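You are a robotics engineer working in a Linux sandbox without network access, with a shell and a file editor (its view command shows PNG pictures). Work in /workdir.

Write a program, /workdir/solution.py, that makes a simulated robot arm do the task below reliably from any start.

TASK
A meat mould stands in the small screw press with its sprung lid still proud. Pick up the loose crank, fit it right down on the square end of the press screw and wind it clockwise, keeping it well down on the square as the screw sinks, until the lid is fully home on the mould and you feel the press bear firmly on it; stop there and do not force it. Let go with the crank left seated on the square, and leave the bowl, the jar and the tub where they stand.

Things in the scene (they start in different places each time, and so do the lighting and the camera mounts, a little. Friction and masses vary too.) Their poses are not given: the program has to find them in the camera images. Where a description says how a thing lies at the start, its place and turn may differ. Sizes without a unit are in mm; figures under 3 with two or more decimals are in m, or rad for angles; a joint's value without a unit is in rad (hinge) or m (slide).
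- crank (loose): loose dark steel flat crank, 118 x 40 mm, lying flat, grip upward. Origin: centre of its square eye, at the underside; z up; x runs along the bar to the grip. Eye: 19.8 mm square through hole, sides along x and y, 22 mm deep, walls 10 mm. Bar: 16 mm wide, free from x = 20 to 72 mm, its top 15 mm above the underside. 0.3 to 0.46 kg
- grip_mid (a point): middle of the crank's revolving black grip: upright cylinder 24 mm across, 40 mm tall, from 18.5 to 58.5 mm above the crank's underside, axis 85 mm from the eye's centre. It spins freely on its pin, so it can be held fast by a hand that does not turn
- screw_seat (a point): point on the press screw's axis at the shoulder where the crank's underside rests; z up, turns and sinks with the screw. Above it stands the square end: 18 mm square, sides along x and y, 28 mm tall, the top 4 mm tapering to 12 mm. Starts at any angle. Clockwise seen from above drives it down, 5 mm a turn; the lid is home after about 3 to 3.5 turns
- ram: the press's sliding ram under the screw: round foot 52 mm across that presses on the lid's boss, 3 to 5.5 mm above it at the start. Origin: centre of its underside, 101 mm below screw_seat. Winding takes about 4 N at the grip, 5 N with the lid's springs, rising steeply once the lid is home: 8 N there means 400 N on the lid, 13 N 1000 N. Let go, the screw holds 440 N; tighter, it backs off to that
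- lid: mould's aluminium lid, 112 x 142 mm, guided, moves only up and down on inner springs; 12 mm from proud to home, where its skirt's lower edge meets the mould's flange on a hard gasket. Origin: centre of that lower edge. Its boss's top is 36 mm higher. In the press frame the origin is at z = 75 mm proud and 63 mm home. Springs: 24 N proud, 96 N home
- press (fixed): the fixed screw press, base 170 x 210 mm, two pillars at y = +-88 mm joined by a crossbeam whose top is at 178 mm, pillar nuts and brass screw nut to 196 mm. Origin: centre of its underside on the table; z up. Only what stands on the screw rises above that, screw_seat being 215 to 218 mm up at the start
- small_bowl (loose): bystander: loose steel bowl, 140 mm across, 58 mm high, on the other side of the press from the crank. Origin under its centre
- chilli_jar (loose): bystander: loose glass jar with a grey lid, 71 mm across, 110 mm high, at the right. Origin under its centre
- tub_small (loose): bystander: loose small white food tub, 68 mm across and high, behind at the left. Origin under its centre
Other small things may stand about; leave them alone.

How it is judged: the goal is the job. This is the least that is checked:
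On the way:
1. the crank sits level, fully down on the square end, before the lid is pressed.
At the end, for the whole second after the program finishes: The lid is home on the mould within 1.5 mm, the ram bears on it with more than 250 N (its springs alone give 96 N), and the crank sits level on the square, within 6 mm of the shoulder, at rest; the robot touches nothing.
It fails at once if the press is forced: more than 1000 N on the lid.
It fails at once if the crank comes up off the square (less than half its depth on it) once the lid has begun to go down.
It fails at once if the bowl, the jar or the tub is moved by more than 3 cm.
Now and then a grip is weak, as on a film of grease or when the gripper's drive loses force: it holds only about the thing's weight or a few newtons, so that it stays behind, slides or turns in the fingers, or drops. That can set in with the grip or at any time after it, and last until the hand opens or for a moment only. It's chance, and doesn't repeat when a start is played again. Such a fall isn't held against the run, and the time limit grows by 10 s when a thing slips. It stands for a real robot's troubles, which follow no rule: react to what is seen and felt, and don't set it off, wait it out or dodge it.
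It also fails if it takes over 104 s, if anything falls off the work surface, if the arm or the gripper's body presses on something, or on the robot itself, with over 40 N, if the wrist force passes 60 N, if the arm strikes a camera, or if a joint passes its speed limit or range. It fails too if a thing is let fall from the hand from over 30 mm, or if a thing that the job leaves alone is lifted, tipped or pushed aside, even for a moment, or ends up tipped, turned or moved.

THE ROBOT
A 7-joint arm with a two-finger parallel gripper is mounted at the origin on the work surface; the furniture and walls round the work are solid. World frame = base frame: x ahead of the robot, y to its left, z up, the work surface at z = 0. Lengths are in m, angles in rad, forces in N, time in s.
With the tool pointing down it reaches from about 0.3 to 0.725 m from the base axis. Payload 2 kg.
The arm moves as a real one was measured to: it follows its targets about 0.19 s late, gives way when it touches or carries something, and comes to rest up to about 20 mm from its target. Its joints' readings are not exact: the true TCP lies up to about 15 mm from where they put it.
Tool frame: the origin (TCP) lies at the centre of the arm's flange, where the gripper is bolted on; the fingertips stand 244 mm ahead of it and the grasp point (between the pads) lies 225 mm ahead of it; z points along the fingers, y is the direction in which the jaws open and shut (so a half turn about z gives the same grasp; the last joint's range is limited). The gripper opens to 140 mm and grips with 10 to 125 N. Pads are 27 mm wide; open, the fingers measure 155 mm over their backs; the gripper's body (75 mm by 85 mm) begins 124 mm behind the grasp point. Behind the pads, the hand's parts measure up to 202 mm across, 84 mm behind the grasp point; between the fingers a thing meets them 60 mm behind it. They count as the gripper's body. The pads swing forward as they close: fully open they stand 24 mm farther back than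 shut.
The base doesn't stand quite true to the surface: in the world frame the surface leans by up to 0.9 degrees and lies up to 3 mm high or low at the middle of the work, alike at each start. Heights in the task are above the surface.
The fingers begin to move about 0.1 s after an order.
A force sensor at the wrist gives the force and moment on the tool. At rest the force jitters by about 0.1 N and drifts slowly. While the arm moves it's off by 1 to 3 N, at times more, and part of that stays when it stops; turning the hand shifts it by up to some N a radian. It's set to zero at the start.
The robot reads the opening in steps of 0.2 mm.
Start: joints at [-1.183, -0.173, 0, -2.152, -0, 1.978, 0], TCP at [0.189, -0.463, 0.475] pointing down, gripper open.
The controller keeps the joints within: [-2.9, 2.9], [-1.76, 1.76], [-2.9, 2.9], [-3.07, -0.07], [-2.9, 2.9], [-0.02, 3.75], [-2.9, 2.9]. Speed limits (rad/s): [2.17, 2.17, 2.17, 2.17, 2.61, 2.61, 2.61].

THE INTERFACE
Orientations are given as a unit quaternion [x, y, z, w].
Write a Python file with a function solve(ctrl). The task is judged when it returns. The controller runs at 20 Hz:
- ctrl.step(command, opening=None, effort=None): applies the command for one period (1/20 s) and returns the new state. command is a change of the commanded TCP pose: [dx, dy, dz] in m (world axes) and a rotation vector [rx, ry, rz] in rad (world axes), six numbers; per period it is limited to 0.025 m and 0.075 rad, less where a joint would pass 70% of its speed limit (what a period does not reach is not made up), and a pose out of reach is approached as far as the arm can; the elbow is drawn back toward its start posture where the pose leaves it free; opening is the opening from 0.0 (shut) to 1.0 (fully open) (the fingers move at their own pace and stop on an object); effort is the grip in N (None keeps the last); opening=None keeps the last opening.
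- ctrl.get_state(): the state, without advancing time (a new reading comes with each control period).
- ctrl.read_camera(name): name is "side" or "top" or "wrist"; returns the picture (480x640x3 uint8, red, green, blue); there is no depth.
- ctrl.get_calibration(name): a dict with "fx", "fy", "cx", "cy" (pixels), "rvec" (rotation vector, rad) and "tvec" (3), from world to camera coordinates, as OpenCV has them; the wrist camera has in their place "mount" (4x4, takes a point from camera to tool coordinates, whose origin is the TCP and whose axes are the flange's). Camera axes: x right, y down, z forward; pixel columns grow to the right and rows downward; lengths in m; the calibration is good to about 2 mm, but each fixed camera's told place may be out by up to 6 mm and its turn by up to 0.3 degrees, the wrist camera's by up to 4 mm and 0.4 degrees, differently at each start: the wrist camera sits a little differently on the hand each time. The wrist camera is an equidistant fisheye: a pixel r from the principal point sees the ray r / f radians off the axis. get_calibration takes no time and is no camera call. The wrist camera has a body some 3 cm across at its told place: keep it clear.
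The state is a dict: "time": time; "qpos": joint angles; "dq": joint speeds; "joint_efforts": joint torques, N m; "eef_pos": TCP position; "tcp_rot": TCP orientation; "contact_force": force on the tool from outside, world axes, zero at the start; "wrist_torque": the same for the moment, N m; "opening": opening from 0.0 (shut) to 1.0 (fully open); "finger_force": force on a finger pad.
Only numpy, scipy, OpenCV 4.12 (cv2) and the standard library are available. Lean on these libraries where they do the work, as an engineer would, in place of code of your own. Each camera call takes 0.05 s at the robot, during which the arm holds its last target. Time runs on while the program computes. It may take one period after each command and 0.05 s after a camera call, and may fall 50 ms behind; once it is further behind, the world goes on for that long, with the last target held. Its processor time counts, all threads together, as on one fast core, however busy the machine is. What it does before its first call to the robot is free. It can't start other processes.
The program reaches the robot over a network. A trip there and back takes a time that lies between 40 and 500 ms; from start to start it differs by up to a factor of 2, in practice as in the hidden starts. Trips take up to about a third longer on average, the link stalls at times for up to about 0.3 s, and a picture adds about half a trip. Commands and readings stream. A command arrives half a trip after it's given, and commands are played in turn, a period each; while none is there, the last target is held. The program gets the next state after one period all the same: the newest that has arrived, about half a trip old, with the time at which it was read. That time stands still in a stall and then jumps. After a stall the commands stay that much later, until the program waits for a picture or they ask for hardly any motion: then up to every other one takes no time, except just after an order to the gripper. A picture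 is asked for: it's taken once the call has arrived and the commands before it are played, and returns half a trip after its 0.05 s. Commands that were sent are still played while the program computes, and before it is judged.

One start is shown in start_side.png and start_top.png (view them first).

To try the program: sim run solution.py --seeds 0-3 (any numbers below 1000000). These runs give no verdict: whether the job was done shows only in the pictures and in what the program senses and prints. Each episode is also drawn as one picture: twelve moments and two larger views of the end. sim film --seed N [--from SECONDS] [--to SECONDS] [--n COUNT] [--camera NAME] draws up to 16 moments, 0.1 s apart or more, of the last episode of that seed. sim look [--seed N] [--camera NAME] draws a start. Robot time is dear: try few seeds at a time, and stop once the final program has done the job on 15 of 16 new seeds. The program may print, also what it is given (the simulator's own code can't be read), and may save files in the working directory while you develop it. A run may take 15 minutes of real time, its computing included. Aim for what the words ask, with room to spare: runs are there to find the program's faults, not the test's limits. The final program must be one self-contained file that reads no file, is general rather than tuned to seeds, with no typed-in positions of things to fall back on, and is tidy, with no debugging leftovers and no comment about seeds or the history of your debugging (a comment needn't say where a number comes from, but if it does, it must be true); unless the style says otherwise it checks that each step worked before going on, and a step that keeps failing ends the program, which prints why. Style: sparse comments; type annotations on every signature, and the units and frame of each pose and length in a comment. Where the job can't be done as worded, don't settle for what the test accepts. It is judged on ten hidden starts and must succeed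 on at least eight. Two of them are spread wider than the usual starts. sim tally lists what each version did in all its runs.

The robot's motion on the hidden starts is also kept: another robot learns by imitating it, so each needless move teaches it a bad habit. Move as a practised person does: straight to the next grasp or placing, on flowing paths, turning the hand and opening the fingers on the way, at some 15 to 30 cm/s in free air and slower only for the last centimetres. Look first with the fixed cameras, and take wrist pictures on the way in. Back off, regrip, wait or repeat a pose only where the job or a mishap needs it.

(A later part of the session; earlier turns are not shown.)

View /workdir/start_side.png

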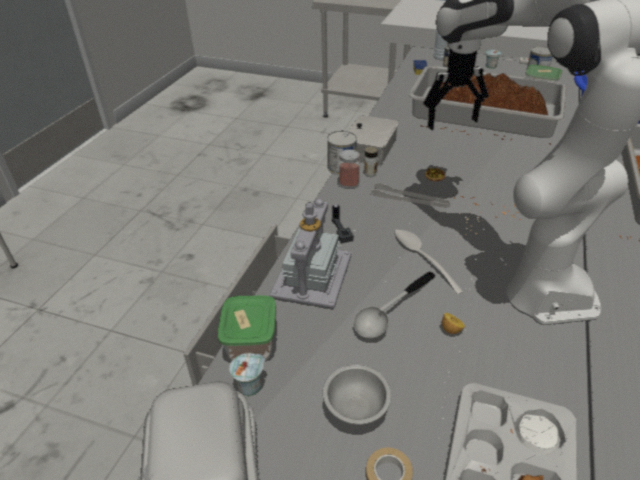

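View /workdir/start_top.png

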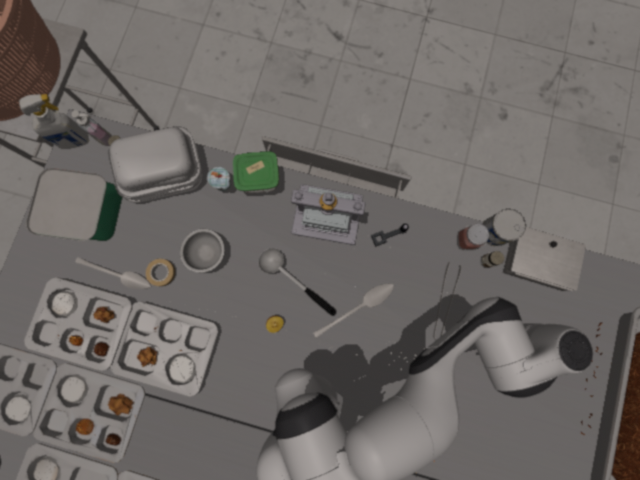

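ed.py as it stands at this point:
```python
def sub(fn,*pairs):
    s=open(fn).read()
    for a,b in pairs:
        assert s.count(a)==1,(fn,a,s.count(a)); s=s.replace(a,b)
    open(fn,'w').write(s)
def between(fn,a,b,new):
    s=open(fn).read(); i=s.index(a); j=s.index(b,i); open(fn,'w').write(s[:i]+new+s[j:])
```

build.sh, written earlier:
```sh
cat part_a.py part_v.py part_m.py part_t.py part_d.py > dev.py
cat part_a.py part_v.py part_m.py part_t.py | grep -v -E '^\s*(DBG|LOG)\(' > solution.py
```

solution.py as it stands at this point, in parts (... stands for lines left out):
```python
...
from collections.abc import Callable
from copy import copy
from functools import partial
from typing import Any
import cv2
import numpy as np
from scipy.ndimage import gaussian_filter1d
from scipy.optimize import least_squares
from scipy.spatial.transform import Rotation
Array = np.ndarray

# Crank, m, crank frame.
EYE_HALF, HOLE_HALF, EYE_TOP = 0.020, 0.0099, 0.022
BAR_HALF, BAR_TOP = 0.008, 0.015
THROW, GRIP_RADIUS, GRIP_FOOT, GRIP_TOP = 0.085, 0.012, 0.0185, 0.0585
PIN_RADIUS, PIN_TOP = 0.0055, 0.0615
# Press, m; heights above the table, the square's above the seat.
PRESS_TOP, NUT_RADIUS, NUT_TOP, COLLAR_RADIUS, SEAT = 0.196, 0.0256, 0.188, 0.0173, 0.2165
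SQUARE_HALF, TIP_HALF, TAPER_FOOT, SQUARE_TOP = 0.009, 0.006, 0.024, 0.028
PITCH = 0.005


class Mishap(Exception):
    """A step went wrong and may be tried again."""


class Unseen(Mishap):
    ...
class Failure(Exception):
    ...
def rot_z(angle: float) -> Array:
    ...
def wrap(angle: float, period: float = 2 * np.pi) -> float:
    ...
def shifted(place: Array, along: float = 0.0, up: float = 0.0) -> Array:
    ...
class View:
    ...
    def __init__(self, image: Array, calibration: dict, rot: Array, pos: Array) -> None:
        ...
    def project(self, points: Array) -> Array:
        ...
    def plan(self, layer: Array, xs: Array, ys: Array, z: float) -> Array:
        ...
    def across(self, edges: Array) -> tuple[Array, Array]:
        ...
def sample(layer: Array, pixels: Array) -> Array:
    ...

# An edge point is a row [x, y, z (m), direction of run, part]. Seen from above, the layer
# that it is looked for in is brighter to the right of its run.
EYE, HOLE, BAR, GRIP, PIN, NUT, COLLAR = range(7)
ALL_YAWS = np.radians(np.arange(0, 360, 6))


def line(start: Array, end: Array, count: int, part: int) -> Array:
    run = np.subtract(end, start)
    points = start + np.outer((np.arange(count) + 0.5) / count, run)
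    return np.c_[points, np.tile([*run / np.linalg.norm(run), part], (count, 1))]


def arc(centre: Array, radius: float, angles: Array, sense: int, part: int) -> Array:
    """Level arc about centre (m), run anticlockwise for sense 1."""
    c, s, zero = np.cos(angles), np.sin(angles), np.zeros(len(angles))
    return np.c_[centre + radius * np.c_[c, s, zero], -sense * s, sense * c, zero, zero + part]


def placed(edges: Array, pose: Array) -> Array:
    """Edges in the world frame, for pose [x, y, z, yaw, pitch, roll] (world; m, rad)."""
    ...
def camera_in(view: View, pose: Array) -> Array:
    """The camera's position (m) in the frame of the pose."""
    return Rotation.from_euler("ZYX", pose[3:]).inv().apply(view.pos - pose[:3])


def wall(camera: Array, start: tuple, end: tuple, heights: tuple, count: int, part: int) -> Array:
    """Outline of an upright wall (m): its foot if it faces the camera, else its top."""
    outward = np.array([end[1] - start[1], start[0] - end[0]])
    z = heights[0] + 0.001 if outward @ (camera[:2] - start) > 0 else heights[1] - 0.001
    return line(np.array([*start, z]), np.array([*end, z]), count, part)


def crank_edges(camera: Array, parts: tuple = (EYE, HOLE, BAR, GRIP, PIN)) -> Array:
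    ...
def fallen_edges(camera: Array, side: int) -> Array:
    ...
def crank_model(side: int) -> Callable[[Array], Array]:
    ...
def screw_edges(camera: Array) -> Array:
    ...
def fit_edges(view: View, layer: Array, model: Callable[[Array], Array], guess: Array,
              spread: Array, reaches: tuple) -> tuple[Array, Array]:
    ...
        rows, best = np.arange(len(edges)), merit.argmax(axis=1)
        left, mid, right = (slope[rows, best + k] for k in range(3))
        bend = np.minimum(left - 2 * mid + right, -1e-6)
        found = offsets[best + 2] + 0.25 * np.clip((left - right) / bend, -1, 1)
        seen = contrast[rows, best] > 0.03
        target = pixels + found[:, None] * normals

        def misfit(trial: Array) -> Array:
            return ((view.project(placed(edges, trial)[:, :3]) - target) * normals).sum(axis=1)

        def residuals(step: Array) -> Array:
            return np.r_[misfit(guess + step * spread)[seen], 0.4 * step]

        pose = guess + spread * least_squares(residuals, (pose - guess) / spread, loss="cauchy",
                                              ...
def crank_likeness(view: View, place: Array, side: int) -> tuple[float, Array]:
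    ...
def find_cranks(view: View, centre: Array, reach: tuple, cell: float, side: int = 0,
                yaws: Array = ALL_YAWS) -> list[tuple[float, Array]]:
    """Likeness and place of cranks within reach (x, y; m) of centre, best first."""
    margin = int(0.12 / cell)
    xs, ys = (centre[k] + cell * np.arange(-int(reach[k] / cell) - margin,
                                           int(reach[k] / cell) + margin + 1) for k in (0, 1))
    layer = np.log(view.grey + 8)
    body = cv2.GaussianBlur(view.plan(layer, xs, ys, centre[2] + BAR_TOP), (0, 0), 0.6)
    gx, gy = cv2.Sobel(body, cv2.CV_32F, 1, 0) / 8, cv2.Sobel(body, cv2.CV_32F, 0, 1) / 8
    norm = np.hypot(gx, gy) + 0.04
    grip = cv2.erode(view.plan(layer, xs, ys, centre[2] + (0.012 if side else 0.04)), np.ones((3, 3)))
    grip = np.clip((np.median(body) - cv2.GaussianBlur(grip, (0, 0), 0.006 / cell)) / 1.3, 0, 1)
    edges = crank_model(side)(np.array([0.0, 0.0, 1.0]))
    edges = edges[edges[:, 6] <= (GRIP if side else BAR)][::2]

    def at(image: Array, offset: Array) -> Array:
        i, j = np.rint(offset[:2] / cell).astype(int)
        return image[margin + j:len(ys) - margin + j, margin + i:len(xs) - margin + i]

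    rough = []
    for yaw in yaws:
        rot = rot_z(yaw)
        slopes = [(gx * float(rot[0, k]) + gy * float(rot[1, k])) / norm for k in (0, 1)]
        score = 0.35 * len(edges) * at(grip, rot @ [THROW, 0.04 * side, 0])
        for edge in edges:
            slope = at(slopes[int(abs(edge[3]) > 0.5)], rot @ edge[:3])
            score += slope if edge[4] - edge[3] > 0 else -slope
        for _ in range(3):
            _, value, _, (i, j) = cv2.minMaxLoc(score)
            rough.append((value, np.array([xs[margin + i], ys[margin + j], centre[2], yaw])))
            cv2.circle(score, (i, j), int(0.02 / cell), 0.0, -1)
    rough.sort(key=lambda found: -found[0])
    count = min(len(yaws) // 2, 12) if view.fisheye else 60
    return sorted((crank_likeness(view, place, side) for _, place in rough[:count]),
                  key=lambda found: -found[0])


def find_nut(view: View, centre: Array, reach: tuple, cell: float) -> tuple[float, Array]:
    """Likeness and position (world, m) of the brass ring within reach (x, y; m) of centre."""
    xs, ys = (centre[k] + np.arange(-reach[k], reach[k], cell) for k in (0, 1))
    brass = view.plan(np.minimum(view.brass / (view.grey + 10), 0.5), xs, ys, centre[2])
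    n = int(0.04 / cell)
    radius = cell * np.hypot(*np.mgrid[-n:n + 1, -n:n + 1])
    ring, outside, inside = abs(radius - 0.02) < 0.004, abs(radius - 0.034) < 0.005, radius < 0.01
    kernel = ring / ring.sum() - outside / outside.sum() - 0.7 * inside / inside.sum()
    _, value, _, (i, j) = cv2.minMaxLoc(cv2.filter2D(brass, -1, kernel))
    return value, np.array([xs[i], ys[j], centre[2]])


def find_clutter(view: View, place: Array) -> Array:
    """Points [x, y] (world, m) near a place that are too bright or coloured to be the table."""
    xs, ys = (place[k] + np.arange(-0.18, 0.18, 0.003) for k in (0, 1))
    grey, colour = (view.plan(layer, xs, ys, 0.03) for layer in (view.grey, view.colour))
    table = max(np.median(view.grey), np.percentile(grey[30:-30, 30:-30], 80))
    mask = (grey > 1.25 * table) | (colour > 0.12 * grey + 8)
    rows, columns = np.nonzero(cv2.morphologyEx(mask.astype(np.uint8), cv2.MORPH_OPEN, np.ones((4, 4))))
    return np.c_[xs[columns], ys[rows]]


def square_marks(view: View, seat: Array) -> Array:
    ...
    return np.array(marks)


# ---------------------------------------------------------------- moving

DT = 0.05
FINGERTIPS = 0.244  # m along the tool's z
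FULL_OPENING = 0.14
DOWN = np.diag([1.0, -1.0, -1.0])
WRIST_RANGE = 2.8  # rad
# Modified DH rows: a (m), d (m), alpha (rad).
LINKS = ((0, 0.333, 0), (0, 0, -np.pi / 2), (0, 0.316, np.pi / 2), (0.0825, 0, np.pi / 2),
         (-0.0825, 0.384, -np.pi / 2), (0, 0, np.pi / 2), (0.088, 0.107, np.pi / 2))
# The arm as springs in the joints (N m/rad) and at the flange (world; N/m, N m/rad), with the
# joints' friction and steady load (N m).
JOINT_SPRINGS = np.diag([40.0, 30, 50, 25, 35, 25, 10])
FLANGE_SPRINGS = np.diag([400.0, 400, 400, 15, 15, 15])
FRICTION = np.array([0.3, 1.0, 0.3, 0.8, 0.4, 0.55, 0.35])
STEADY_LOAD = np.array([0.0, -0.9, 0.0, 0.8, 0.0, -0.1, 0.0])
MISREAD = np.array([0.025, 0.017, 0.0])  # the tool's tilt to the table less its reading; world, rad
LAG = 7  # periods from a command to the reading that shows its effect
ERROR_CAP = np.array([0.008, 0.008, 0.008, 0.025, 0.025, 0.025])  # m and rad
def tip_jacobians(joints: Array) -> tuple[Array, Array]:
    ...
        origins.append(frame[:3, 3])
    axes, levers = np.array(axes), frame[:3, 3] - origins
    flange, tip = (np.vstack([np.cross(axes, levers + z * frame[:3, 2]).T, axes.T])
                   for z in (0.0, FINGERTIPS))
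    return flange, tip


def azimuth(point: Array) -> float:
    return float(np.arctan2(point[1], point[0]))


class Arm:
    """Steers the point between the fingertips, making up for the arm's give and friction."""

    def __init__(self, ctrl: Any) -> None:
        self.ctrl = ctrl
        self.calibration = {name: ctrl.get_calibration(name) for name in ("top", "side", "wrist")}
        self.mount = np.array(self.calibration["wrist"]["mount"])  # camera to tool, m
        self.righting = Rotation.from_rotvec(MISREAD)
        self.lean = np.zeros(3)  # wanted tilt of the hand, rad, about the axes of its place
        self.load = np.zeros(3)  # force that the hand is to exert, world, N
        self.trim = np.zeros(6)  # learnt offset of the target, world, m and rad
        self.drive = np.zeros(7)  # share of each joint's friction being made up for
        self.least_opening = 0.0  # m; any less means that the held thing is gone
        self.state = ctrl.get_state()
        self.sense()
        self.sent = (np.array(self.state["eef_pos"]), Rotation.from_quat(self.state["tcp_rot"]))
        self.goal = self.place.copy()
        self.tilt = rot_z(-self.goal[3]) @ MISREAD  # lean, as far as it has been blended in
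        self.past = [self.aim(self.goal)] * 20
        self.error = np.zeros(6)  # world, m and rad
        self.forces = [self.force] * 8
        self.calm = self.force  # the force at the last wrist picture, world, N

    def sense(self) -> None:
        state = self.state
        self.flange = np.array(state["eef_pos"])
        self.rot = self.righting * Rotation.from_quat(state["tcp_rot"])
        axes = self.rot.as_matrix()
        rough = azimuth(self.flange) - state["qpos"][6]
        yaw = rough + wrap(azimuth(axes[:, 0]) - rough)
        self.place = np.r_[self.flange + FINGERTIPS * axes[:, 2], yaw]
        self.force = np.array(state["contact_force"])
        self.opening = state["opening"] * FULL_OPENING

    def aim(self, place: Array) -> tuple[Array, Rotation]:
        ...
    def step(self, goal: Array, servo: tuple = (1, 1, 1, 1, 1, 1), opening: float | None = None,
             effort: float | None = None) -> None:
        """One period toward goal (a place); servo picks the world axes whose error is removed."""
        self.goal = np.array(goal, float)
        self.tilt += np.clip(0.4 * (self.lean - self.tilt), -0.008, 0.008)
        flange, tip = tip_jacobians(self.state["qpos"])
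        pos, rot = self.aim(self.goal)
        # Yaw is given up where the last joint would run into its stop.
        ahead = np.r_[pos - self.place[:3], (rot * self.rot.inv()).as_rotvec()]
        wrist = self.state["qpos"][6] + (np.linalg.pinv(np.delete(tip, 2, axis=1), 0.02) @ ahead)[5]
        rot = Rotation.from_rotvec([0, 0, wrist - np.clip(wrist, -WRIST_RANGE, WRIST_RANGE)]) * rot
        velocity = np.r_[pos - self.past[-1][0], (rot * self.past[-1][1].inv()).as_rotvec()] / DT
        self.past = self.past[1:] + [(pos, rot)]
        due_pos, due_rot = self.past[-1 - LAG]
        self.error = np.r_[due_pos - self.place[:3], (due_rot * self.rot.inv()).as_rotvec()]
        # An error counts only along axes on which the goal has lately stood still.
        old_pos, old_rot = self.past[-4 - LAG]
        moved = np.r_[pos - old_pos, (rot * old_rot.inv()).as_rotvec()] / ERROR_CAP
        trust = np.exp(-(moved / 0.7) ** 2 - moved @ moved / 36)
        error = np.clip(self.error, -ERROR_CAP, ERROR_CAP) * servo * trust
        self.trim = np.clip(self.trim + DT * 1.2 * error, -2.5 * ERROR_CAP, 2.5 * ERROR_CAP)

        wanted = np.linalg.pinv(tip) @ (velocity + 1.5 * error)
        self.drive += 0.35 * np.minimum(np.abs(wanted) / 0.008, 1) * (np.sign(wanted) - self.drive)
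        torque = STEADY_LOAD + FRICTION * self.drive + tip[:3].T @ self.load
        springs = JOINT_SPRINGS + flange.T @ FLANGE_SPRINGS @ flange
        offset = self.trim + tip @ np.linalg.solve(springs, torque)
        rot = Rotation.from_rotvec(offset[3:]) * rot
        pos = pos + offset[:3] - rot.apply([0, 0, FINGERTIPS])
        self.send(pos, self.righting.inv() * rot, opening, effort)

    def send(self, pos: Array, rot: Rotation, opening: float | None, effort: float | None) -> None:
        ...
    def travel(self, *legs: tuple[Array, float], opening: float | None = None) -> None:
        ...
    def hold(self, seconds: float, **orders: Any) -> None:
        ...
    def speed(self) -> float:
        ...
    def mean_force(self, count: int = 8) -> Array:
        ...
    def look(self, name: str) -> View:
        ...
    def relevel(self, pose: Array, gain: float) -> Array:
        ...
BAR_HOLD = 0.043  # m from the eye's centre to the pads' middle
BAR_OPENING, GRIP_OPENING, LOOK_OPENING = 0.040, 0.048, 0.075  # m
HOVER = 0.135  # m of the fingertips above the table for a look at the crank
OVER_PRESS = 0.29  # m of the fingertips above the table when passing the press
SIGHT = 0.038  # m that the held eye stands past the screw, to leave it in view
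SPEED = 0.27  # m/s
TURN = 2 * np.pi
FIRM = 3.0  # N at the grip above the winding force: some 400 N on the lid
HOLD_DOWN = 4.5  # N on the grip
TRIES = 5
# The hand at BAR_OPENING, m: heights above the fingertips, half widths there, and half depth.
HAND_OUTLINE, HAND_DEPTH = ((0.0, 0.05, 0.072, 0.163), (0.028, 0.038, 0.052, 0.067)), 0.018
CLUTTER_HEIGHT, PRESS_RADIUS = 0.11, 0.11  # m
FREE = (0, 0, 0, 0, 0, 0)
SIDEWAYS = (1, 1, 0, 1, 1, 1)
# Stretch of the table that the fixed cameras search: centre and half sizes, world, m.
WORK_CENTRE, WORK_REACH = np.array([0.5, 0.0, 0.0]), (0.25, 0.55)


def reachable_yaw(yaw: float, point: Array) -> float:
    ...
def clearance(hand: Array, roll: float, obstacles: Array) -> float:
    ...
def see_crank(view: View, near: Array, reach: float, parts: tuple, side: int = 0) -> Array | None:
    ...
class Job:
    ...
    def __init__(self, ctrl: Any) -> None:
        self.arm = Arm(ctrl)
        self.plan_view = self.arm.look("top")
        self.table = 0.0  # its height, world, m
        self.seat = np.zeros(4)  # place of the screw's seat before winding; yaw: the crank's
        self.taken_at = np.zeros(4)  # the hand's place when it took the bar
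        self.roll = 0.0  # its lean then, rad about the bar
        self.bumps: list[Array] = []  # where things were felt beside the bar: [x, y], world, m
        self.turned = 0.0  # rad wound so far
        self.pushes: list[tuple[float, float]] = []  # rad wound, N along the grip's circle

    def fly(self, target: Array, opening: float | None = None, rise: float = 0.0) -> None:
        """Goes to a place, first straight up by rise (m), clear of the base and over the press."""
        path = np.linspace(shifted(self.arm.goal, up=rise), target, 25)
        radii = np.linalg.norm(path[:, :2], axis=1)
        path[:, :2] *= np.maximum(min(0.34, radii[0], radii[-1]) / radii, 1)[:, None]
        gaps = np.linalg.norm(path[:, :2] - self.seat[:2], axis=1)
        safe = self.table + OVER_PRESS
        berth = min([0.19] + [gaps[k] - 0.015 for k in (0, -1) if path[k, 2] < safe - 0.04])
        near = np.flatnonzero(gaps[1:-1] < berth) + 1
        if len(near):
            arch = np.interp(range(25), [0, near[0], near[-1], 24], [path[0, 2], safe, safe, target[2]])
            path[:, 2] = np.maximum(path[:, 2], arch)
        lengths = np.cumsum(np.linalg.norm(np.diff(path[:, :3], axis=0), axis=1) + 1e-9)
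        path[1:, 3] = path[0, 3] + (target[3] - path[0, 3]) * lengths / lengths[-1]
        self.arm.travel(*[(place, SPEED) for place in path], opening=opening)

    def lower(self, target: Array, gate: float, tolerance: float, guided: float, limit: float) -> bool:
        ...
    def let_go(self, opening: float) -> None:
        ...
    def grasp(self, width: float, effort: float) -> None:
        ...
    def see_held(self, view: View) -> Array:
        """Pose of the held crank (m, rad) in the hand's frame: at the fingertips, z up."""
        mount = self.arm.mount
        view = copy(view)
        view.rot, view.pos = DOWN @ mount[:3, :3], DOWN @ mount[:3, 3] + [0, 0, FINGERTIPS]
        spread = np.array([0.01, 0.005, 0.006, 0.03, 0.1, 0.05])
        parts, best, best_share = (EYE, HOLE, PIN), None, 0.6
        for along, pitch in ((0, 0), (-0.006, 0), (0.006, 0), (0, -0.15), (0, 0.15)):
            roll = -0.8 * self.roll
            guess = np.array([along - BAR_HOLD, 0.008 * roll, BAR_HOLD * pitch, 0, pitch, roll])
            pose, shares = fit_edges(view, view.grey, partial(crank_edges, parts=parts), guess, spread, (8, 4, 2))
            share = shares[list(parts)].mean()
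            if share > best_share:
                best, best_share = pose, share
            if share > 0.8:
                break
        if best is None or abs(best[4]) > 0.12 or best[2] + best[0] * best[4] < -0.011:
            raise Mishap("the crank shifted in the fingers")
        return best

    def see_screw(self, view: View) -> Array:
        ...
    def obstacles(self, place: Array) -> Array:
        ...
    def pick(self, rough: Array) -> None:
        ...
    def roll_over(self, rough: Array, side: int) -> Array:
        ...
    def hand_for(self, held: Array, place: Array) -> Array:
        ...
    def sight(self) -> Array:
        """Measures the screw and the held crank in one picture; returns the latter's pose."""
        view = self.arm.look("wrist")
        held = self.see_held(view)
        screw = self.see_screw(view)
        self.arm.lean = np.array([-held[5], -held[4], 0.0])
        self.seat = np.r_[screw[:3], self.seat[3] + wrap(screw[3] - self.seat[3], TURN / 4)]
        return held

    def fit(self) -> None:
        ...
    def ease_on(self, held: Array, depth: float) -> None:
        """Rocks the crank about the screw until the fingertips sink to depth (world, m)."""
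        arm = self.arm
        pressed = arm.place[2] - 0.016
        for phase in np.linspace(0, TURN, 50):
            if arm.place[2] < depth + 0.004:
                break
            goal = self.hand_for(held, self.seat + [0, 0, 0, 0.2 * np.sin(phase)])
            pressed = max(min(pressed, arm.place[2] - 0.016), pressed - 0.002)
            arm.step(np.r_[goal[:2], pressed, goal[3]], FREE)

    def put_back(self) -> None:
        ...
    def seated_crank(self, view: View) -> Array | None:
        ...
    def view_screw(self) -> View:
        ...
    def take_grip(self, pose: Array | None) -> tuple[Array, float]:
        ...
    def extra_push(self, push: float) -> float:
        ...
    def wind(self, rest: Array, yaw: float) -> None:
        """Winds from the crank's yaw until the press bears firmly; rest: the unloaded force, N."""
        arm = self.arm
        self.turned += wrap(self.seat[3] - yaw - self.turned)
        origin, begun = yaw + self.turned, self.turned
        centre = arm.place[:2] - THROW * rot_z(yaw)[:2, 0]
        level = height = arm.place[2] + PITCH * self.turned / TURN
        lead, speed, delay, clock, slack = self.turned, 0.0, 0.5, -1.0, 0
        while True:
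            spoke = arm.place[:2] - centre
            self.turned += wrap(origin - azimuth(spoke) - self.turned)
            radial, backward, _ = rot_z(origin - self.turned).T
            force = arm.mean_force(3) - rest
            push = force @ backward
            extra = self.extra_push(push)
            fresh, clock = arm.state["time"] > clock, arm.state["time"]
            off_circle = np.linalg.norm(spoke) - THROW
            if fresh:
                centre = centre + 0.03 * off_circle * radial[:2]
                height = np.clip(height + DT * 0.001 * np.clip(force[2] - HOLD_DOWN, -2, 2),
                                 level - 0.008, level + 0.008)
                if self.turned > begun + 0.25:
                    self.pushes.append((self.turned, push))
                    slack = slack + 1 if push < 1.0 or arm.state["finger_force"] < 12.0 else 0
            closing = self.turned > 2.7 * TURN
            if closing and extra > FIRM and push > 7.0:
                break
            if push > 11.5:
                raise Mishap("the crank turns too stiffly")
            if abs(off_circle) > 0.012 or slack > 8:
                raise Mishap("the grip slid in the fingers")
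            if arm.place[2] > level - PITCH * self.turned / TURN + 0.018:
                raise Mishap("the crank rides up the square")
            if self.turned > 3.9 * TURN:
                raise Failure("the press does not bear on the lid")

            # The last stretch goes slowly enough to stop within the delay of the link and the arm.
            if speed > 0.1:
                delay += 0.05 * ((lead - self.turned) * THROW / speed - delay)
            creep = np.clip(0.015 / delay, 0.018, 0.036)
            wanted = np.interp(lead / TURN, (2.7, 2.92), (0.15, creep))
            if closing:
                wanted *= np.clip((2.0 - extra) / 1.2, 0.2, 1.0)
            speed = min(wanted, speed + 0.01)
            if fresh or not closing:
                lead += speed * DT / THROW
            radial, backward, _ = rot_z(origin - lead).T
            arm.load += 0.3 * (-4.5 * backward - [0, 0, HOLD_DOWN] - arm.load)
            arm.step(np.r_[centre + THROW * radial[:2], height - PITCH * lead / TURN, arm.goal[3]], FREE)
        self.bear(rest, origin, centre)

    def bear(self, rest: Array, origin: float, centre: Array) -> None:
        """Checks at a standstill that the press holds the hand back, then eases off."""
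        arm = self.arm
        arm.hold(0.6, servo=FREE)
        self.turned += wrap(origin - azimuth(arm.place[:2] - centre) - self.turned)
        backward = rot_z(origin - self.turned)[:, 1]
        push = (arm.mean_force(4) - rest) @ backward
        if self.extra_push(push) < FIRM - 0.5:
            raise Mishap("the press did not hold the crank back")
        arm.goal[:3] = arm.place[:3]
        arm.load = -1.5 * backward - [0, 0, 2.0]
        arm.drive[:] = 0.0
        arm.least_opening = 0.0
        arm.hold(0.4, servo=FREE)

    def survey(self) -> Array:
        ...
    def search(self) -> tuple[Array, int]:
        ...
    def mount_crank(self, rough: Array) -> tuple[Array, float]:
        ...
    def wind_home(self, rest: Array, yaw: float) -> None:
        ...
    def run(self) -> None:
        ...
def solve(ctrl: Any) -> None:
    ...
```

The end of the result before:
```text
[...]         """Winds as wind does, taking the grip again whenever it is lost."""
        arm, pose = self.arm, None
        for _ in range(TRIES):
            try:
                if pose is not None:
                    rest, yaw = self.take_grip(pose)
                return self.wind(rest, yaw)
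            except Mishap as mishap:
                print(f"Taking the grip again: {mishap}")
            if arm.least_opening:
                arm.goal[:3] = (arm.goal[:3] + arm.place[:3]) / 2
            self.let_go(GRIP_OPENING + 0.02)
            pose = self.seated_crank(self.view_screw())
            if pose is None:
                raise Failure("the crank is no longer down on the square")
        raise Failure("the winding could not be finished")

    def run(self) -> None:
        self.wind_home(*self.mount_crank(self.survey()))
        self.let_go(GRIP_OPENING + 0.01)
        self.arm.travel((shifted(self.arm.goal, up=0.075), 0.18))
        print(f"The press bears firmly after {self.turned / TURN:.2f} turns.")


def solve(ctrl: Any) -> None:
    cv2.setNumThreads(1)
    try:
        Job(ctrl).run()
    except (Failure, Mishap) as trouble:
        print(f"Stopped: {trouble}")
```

```bash
cd /workdir && python3 -m pyflakes solution.py 2>&1 | head; awk 'length>100{print FILENAME": "FNR": "length": "$0}' solution.py; python3 - <<'E'
import ast,re
s=open('solution.py').read(); t=ast.parse(s)
for n in ast.walk(t):
    if isinstance(n,ast.FunctionDef):
        if n.returns is None or any(a.annotation is None and a.arg!='self' for a in n.args.args): print('ann',n.name)
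        if not ast.get_docstring(n): print('nodoc',n.name,[a.arg for a in n.args.args])
        if len(re.findall(r'\b'+n.name+r'\b',s))<2: print('unused fn',n.name)
        st={x.id for x in ast.walk(n) if isinstance(x,ast.Name) and isinstance(x.ctx,ast.Store)}
        ld={x.id for x in ast.walk(n) if isinstance(x,ast.Name) and isinstance(x.ctx,ast.Load)}
        if st-ld-{'_'}: print('unused var',n.name,st-ld)
for name in set(re.findall(r'\b[A-Z][A-Z_]{2,}\b',s)):
    if len(re.findall(r'\b'+name+r'\b',s))<2: print('unused',name)
for name in set(re.findall(r'self\.(\w+)',s)):
    if len(re.findall(r'\.'+name+r'\b',s))<2 and 'def '+name not in s: print('attr',name)
E
sim tally | tail -30
```

```text
solution.py: 252: 102:     grip = cv2.erode(view.plan(layer, xs, ys, centre[2] + (0.012 if side else 0.04)), np.ones((3, 3)))
solution.py: 297: 104:     rows, columns = np.nonzero(cv2.morphologyEx(mask.astype(np.uint8), cv2.MORPH_OPEN, np.ones((4, 4))))
solution.py: 461: 101:         for place in gaussian_filter1d(path, blend / DT / 2, axis=0, mode="nearest", truncate=2)[1:]:
solution.py: 546: 101:     return min(np.maximum(np.abs(aside) - reach.max(axis=1), np.abs(along) - HAND_DEPTH).min(), 0.01)
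solution.py: 551: 103:     spread = np.array([0.01, 0.01, 0.015, 0.1, 0.02, 0.02]) * ([1, 1, 0.2, 1, 0.1, 0.1] if side else 1)
solution.py: 592: 104:             arch = np.interp(range(25), [0, near[0], near[-1], 24], [path[0, 2], safe, safe, target[2]])
solution.py: 598: 103:     def lower(self, target: Array, gate: float, tolerance: float, guided: float, limit: float) -> bool:
solution.py: 657: 114:             pose, shares = fit_edges(view, view.grey, partial(crank_edges, parts=parts), guess, spread, (8, 4, 2))
solution.py: 713: 104:         arm.travel((target + 0.08 * axis, 0.18), (shifted(target, up=0.027), 0.15), opening=BAR_OPENING)
solution.py: 734: 103:         facing = min((1, -1), key=lambda k: abs(wrap(rough[3] + k * side * TURN / 4 - azimuth(rough))))
solution.py: 755: 103:         return np.r_[place[:3] - rot_z(yaw) @ Rotation.from_rotvec(self.arm.lean).apply(held[:3]), yaw]
solution.py: 912: 105:             arm.step(np.r_[centre + THROW * radial[:2], height - PITCH * lead / TURN, arm.goal[3]], FREE)
solution.py: 945: 103:         """Finds the crank on the table again; returns its rough place and side, as for crank_model."""
nodoc rot_z ['angle']
nodoc wrap ['angle', 'period']
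nodoc sample ['layer', 'pixels']
nodoc line ['start', 'end', 'count', 'part']
nodoc azimuth ['point']
nodoc solve ['ctrl']
nodoc __init__ ['self', 'image', 'calibration', 'rot', 'pos']
nodoc at ['image', 'offset']
nodoc __init__ ['self', 'ctrl']
nodoc sense ['self']
nodoc hold ['self', 'seconds']
nodoc mean_force ['self', 'count']
nodoc __init__ ['self', 'ctrl']
nodoc run ['self']
nodoc misfit ['trial']
nodoc residuals ['step']
unused INTER_LINEAR
unused MORPH_OPEN
unused BORDER_REPLICATE
versions 1-1: 1 runs
version 2, e1.py: 1 runs, on seeds 0; peak wrist force 9 N, highest fall 0 mm, largest shift of a thing to be left alone 0 mm
version 3, dev.py: 1 runs, on seeds 0; peak wrist force 14 N, highest fall 0 mm, largest shift of a thing to be left alone 0 mm
version 4, dev.py: 3 runs, on seeds 1-3; peak wrist force 14 N, highest fall 0 mm, largest shift of a thing to be left alone 0 mm
version 5, dev.py: 4 runs, on seeds 5,11,20,23; peak wrist force 16 N, highest fall 0 mm, largest shift of a thing to be left alone 0 mm
version 6, dev.py: 8 runs, on seeds 100-107; peak wrist force 14 N, highest fall 0 mm, largest shift of a thing to be left alone 0 mm
version 7, dev.py: 6 runs, on seeds 53,68-69,79,116,149; peak wrist force 56 N, highest fall 0 mm, largest shift of a thing to be left alone 9 mm
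version 8, dev.py: 4 runs, on seeds 39,69,79,116; peak wrist force 29 N, highest fall 92 mm, largest shift of a thing to be left alone 0 mm
version 9, dev.py: 3 runs, on seeds 39,69,79; peak wrist force 12 N, highest fall 0 mm, largest shift of a thing to be left alone 0 mm
version 10, fault.py: 6 runs, on seeds 0,3,5,100,104,106; peak wrist force 13 N, highest fall 287 mm, largest shift of a thing to be left alone 0 mm
version 11, fault.py: 4 runs, on seeds 0,3,100,106; peak wrist force 12 N, highest fall 286 mm, largest shift of a thing to be left alone 0 mm
version 12, fault.py: 2 runs, on seeds 0,106; peak wrist force 10 N, highest fall 235 mm, largest shift of a thing to be left alone 0 mm
version 13, fault.py: 2 runs, on seeds 0,106; peak wrist force 13 N, highest fall 283 mm, largest shift of a thing to be left alone 0 mm
The program as it stands hasn't run.
```

```bash
cd /workdir && cat > tidy.py <<'E'
from ed import *
sub('part_a.py',
('''# Press, m; heights above the table, the square's above the seat.
PRESS_TOP, NUT_RADIUS, NUT_TOP, COLLAR_RADIUS, SEAT = 0.196, 0.0256, 0.188, 0.0173, 0.2165
SQUARE_HALF, TIP_HALF, TAPER_FOOT, SQUARE_TOP = 0.009, 0.006, 0.024, 0.028
PITCH = 0.005
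''','''# Press, m; heights above the table.
PRESS_TOP, PRESS_RADIUS = 0.196, 0.11
NUT_RADIUS, NUT_TOP = 0.0256, 0.188  # the brass nut's flange
COLLAR_RADIUS, SEAT = 0.0173, 0.2165
# Screw, m; heights above its seat.
SQUARE_HALF, TIP_HALF, TAPER_FOOT, SQUARE_TOP = 0.009, 0.006, 0.024, 0.028
PITCH = 0.005
'''))
sub('part_v.py',
('''    grip = cv2.erode(view.plan(layer, xs, ys, centre[2] + (0.012 if side else 0.04)), np.ones((3, 3)))
''','''    grip_height = centre[2] + (0.012 if side else 0.04)
    grip = cv2.erode(view.plan(layer, xs, ys, grip_height), np.ones((3, 3)))
'''),
('''    mask = (grey > 1.25 * table) | (colour > 0.12 * grey + 8)
    rows, columns = np.nonzero(cv2.morphologyEx(mask.astype(np.uint8), cv2.MORPH_OPEN, np.ones((4, 4))))
''','''    mask = ((grey > 1.25 * table) | (colour > 0.12 * grey + 8)).astype(np.uint8)
    rows, columns = np.nonzero(cv2.morphologyEx(mask, cv2.MORPH_OPEN, np.ones((4, 4))))
'''),
('''part: int) -> Array:
    run = np.subtract''','''part: int) -> Array:
    """Straight edge from start to end (m, the model's frame)."""
    run = np.subtract'''),
('"""Level arc about centre (m), run anticlockwise for sense 1."""','"""Level arc about centre (m, the model\'s frame), run anticlockwise for sense 1."""'),
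('''"""The camera's position (m) in the frame of the pose."""''','''"""The camera's position (m) in the frame of the pose (world; m, rad)."""'''),
('"""Outline of an upright wall (m): its foot if it faces the camera, else its top."""','"""Outline of a wall (m, the model\'s frame): its foot if it faces the camera, else its top."""'),
('''"""Likeness and place of cranks within reach (x, y; m) of centre, best first."""''','''"""Likeness and place of cranks within reach of centre (world, m), best first; cell: m."""'''),
('''"""Likeness and position (world, m) of the brass ring within reach (x, y; m) of centre."""''','''"""Likeness and position of the brass ring within reach of centre (all world, m); cell: m."""'''),
('''    def at(image: Array, offset: Array) -> Array:
''','''    def at(image: Array, offset: Array) -> Array:  # offset: world, m
'''),
('''        def misfit(trial: Array) -> Array:
''','''        def misfit(trial: Array) -> Array:  # trial: a pose, world; m, rad
'''),
)
sub('part_m.py',
('''        for place in gaussian_filter1d(path, blend / DT / 2, axis=0, mode="nearest", truncate=2)[1:]:
''','''        path = gaussian_filter1d(path, blend / DT / 2, axis=0, mode="nearest", truncate=2)
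        for place in path[1:]:
'''),
('''def azimuth(point: Array) -> float:
''','''def azimuth(point: Array) -> float:
    """Bearing (rad) of a point or direction (world, m) about z."""
'''),
('FULL_OPENING = 0.14\n','FULL_OPENING = 0.14  # m\n'),
('DT = 0.05\n','DT = 0.05  # s\n'),
('''        self.flange = np.array(state["eef_pos"])
''','''        self.flange = np.array(state["eef_pos"])  # world, m
'''),
('''        self.opening = state["opening"] * FULL_OPENING
''','''        self.opening = state["opening"] * FULL_OPENING  # m
'''),
('''        self.sent = (np.array(self.state["eef_pos"]), Rotation.from_quat(self.state["tcp_rot"]))
''','''        self.sent = (self.flange, Rotation.from_quat(self.state["tcp_rot"]))  # commanded; world, m
'''),
('''"""One period toward goal (a place); servo picks the world axes whose error is removed."""''',
'''"""One period toward goal (a place), with the fingers' opening (m) and effort (N).

        servo picks the world axes whose error is removed.
        """'''),
)
sub('part_t.py',
('CLUTTER_HEIGHT, PRESS_RADIUS = 0.11, 0.11  # m\n','CLUTTER_HEIGHT = 0.11  # m above the table\n'),
('''    return min(np.maximum(np.abs(aside) - reach.max(axis=1), np.abs(along) - HAND_DEPTH).min(), 0.01)
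''','''    gaps = np.maximum(np.abs(aside) - reach.max(axis=1), np.abs(along) - HAND_DEPTH)
    return min(gaps.min(), 0.01)
'''),
('''    spread = np.array([0.01, 0.01, 0.015, 0.1, 0.02, 0.02]) * ([1, 1, 0.2, 1, 0.1, 0.1] if side else 1)
''','''    spread = np.array([0.01, 0.01, 0.015, 0.1, 0.02, 0.02])
    if side:
        spread *= [1, 1, 0.2, 1, 0.1, 0.1]
'''),
('''            arch = np.interp(range(25), [0, near[0], near[-1], 24], [path[0, 2], safe, safe, target[2]])
            path[:, 2] = np.maximum(path[:, 2], arch)
''','''            knots, heights = [0, near[0], near[-1], 24], [path[0, 2], safe, safe, target[2]]
            path[:, 2] = np.maximum(path[:, 2], np.interp(range(25), knots, heights))
'''),
('''guided: float, limit: float) -> bool:''','''guided: float,
              limit: float) -> bool:'''),
('''        parts, best, best_share = (EYE, HOLE, PIN), None, 0.6
''','''        parts, best, best_share = (EYE, HOLE, PIN), None, 0.6
        model = partial(crank_edges, parts=parts)
'''),
('fit_edges(view, view.grey, partial(crank_edges, parts=parts), guess, spread, (8, 4, 2))','fit_edges(view, view.grey, model, guess, spread, (8, 4, 2))'),
('''(shifted(target, up=0.027), 0.15), opening=BAR_OPENING)''','''(shifted(target, up=0.027), 0.15),
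                   opening=BAR_OPENING)'''),
('''        facing = min((1, -1), key=lambda k: abs(wrap(rough[3] + k * side * TURN / 4 - azimuth(rough))))
''','''        facing = 1 if abs(wrap(rough[3] + side * TURN / 4 - azimuth(rough))) < TURN / 4 else -1
'''),
('''        return np.r_[place[:3] - rot_z(yaw) @ Rotation.from_rotvec(self.arm.lean).apply(held[:3]), yaw]
''','''        offset = rot_z(yaw) @ Rotation.from_rotvec(self.arm.lean).apply(held[:3])
        return np.r_[place[:3] - offset, yaw]
'''),
('''            arm.step(np.r_[centre + THROW * radial[:2], height - PITCH * lead / TURN, arm.goal[3]], FREE)
''','''            goal = np.r_[centre + THROW * radial[:2], height - PITCH * lead / TURN, arm.goal[3]]
            arm.step(goal, FREE)
'''),
('''"""Finds the crank on the table again; returns its rough place and side, as for crank_model."""''','''"""Finds the crank again; returns its rough place and its side, as for crank_model."""'''),
('''"""Measures the screw and the held crank in one picture; returns the latter's pose."""''','''"""Measures the screw and the held crank in one picture; returns as see_held does."""'''),
('''"""Rocks the crank about the screw until the fingertips sink to depth (world, m)."""''','''"""Rocks the held crank (hand frame; m, rad) until the hand sinks to depth (world, m)."""'''),
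('''        """Checks at a standstill that the press holds the hand back, then eases off."""''','''        """Checks at a standstill that the press holds the hand back, then eases off.

        origin is the crank's yaw before winding, and centre the screw's axis (world; rad, m).
        """'''),
('''        centre = arm.place[:2] - THROW * rot_z(yaw)[:2, 0]
        level = height = arm.place[2] + PITCH * self.turned / TURN
''','''        centre = arm.place[:2] - THROW * rot_z(yaw)[:2, 0]  # world, m
        level = height = arm.place[2] + PITCH * self.turned / TURN  # before winding; world, m
'''),
('''"""Goes to a place, first straight up by rise (m), clear of the base and over the press."""''','''"""Goes to a place, clear of the base and over the press; rise (first) and opening: m."""'''),
('''        self.table = 0.0  # its height, world, m''','''        self.table = 0.0  # the table's height, world, m'''),
)
E
python3 tidy.py && sh build.sh && awk 'length>100{print FNR": "length": "$0}' solution.py; grep -n -E 'DBG|LOG|seed|open\(' solution.py; tail -c 200 solution.py; sim run solution.py --seeds 200-203
```

```text
elf.turned / TURN:.2f} turns.")


def solve(ctrl: Any) -> None:
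    cv2.setNumThreads(1)
    try:
        Job(ctrl).run()
    except (Failure, Mishap) as trouble:
        print(f"Stopped: {trouble}")
seed 200: ran (38.71 s, 1.63 s of it while the program computed)
  peaks (forces smoothed over 0.04 s; joint_speed as a share of its limit): {'wrist_N': 12.33, 'joint_speed': 0.31}
  printed:
    The press bears firmly after 3.10 turns.
seed 201: ran (48.82 s, 1.9 s of it while the program computed)
  peaks (forces smoothed over 0.04 s; joint_speed as a share of its limit): {'wrist_N': 12.45, 'joint_speed': 0.34}
  printed:
    The press bears firmly after 3.56 turns.
seed 202: ran (43.05 s, 1.72 s of it while the program computed)
  peaks (forces smoothed over 0.04 s; joint_speed as a share of its limit): {'wrist_N': 12.24, 'joint_speed': 0.54}
  printed:
    The press bears firmly after 3.39 turns.
seed 203: ran (42.12 s, 0.97 s of it while the program computed)
  peaks (forces smoothed over 0.04 s; joint_speed as a share of its limit): {'wrist_N': 13.65, 'joint_speed': 0.46}
  printed:
    The press bears firmly after 3.13 turns.
seed 200 drawn, picture: /workdir/pics/film_49_200.png
seed 201 drawn, picture: /workdir/pics/film_49_201.png
seed 202 drawn, picture: /workdir/pics/film_49_202.png
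seed 203 drawn, picture: /workdir/pics/film_49_203.png
4 run
```

View /workdir/pics/film_49_200.png

View /workdir/pics/film_49_201.png

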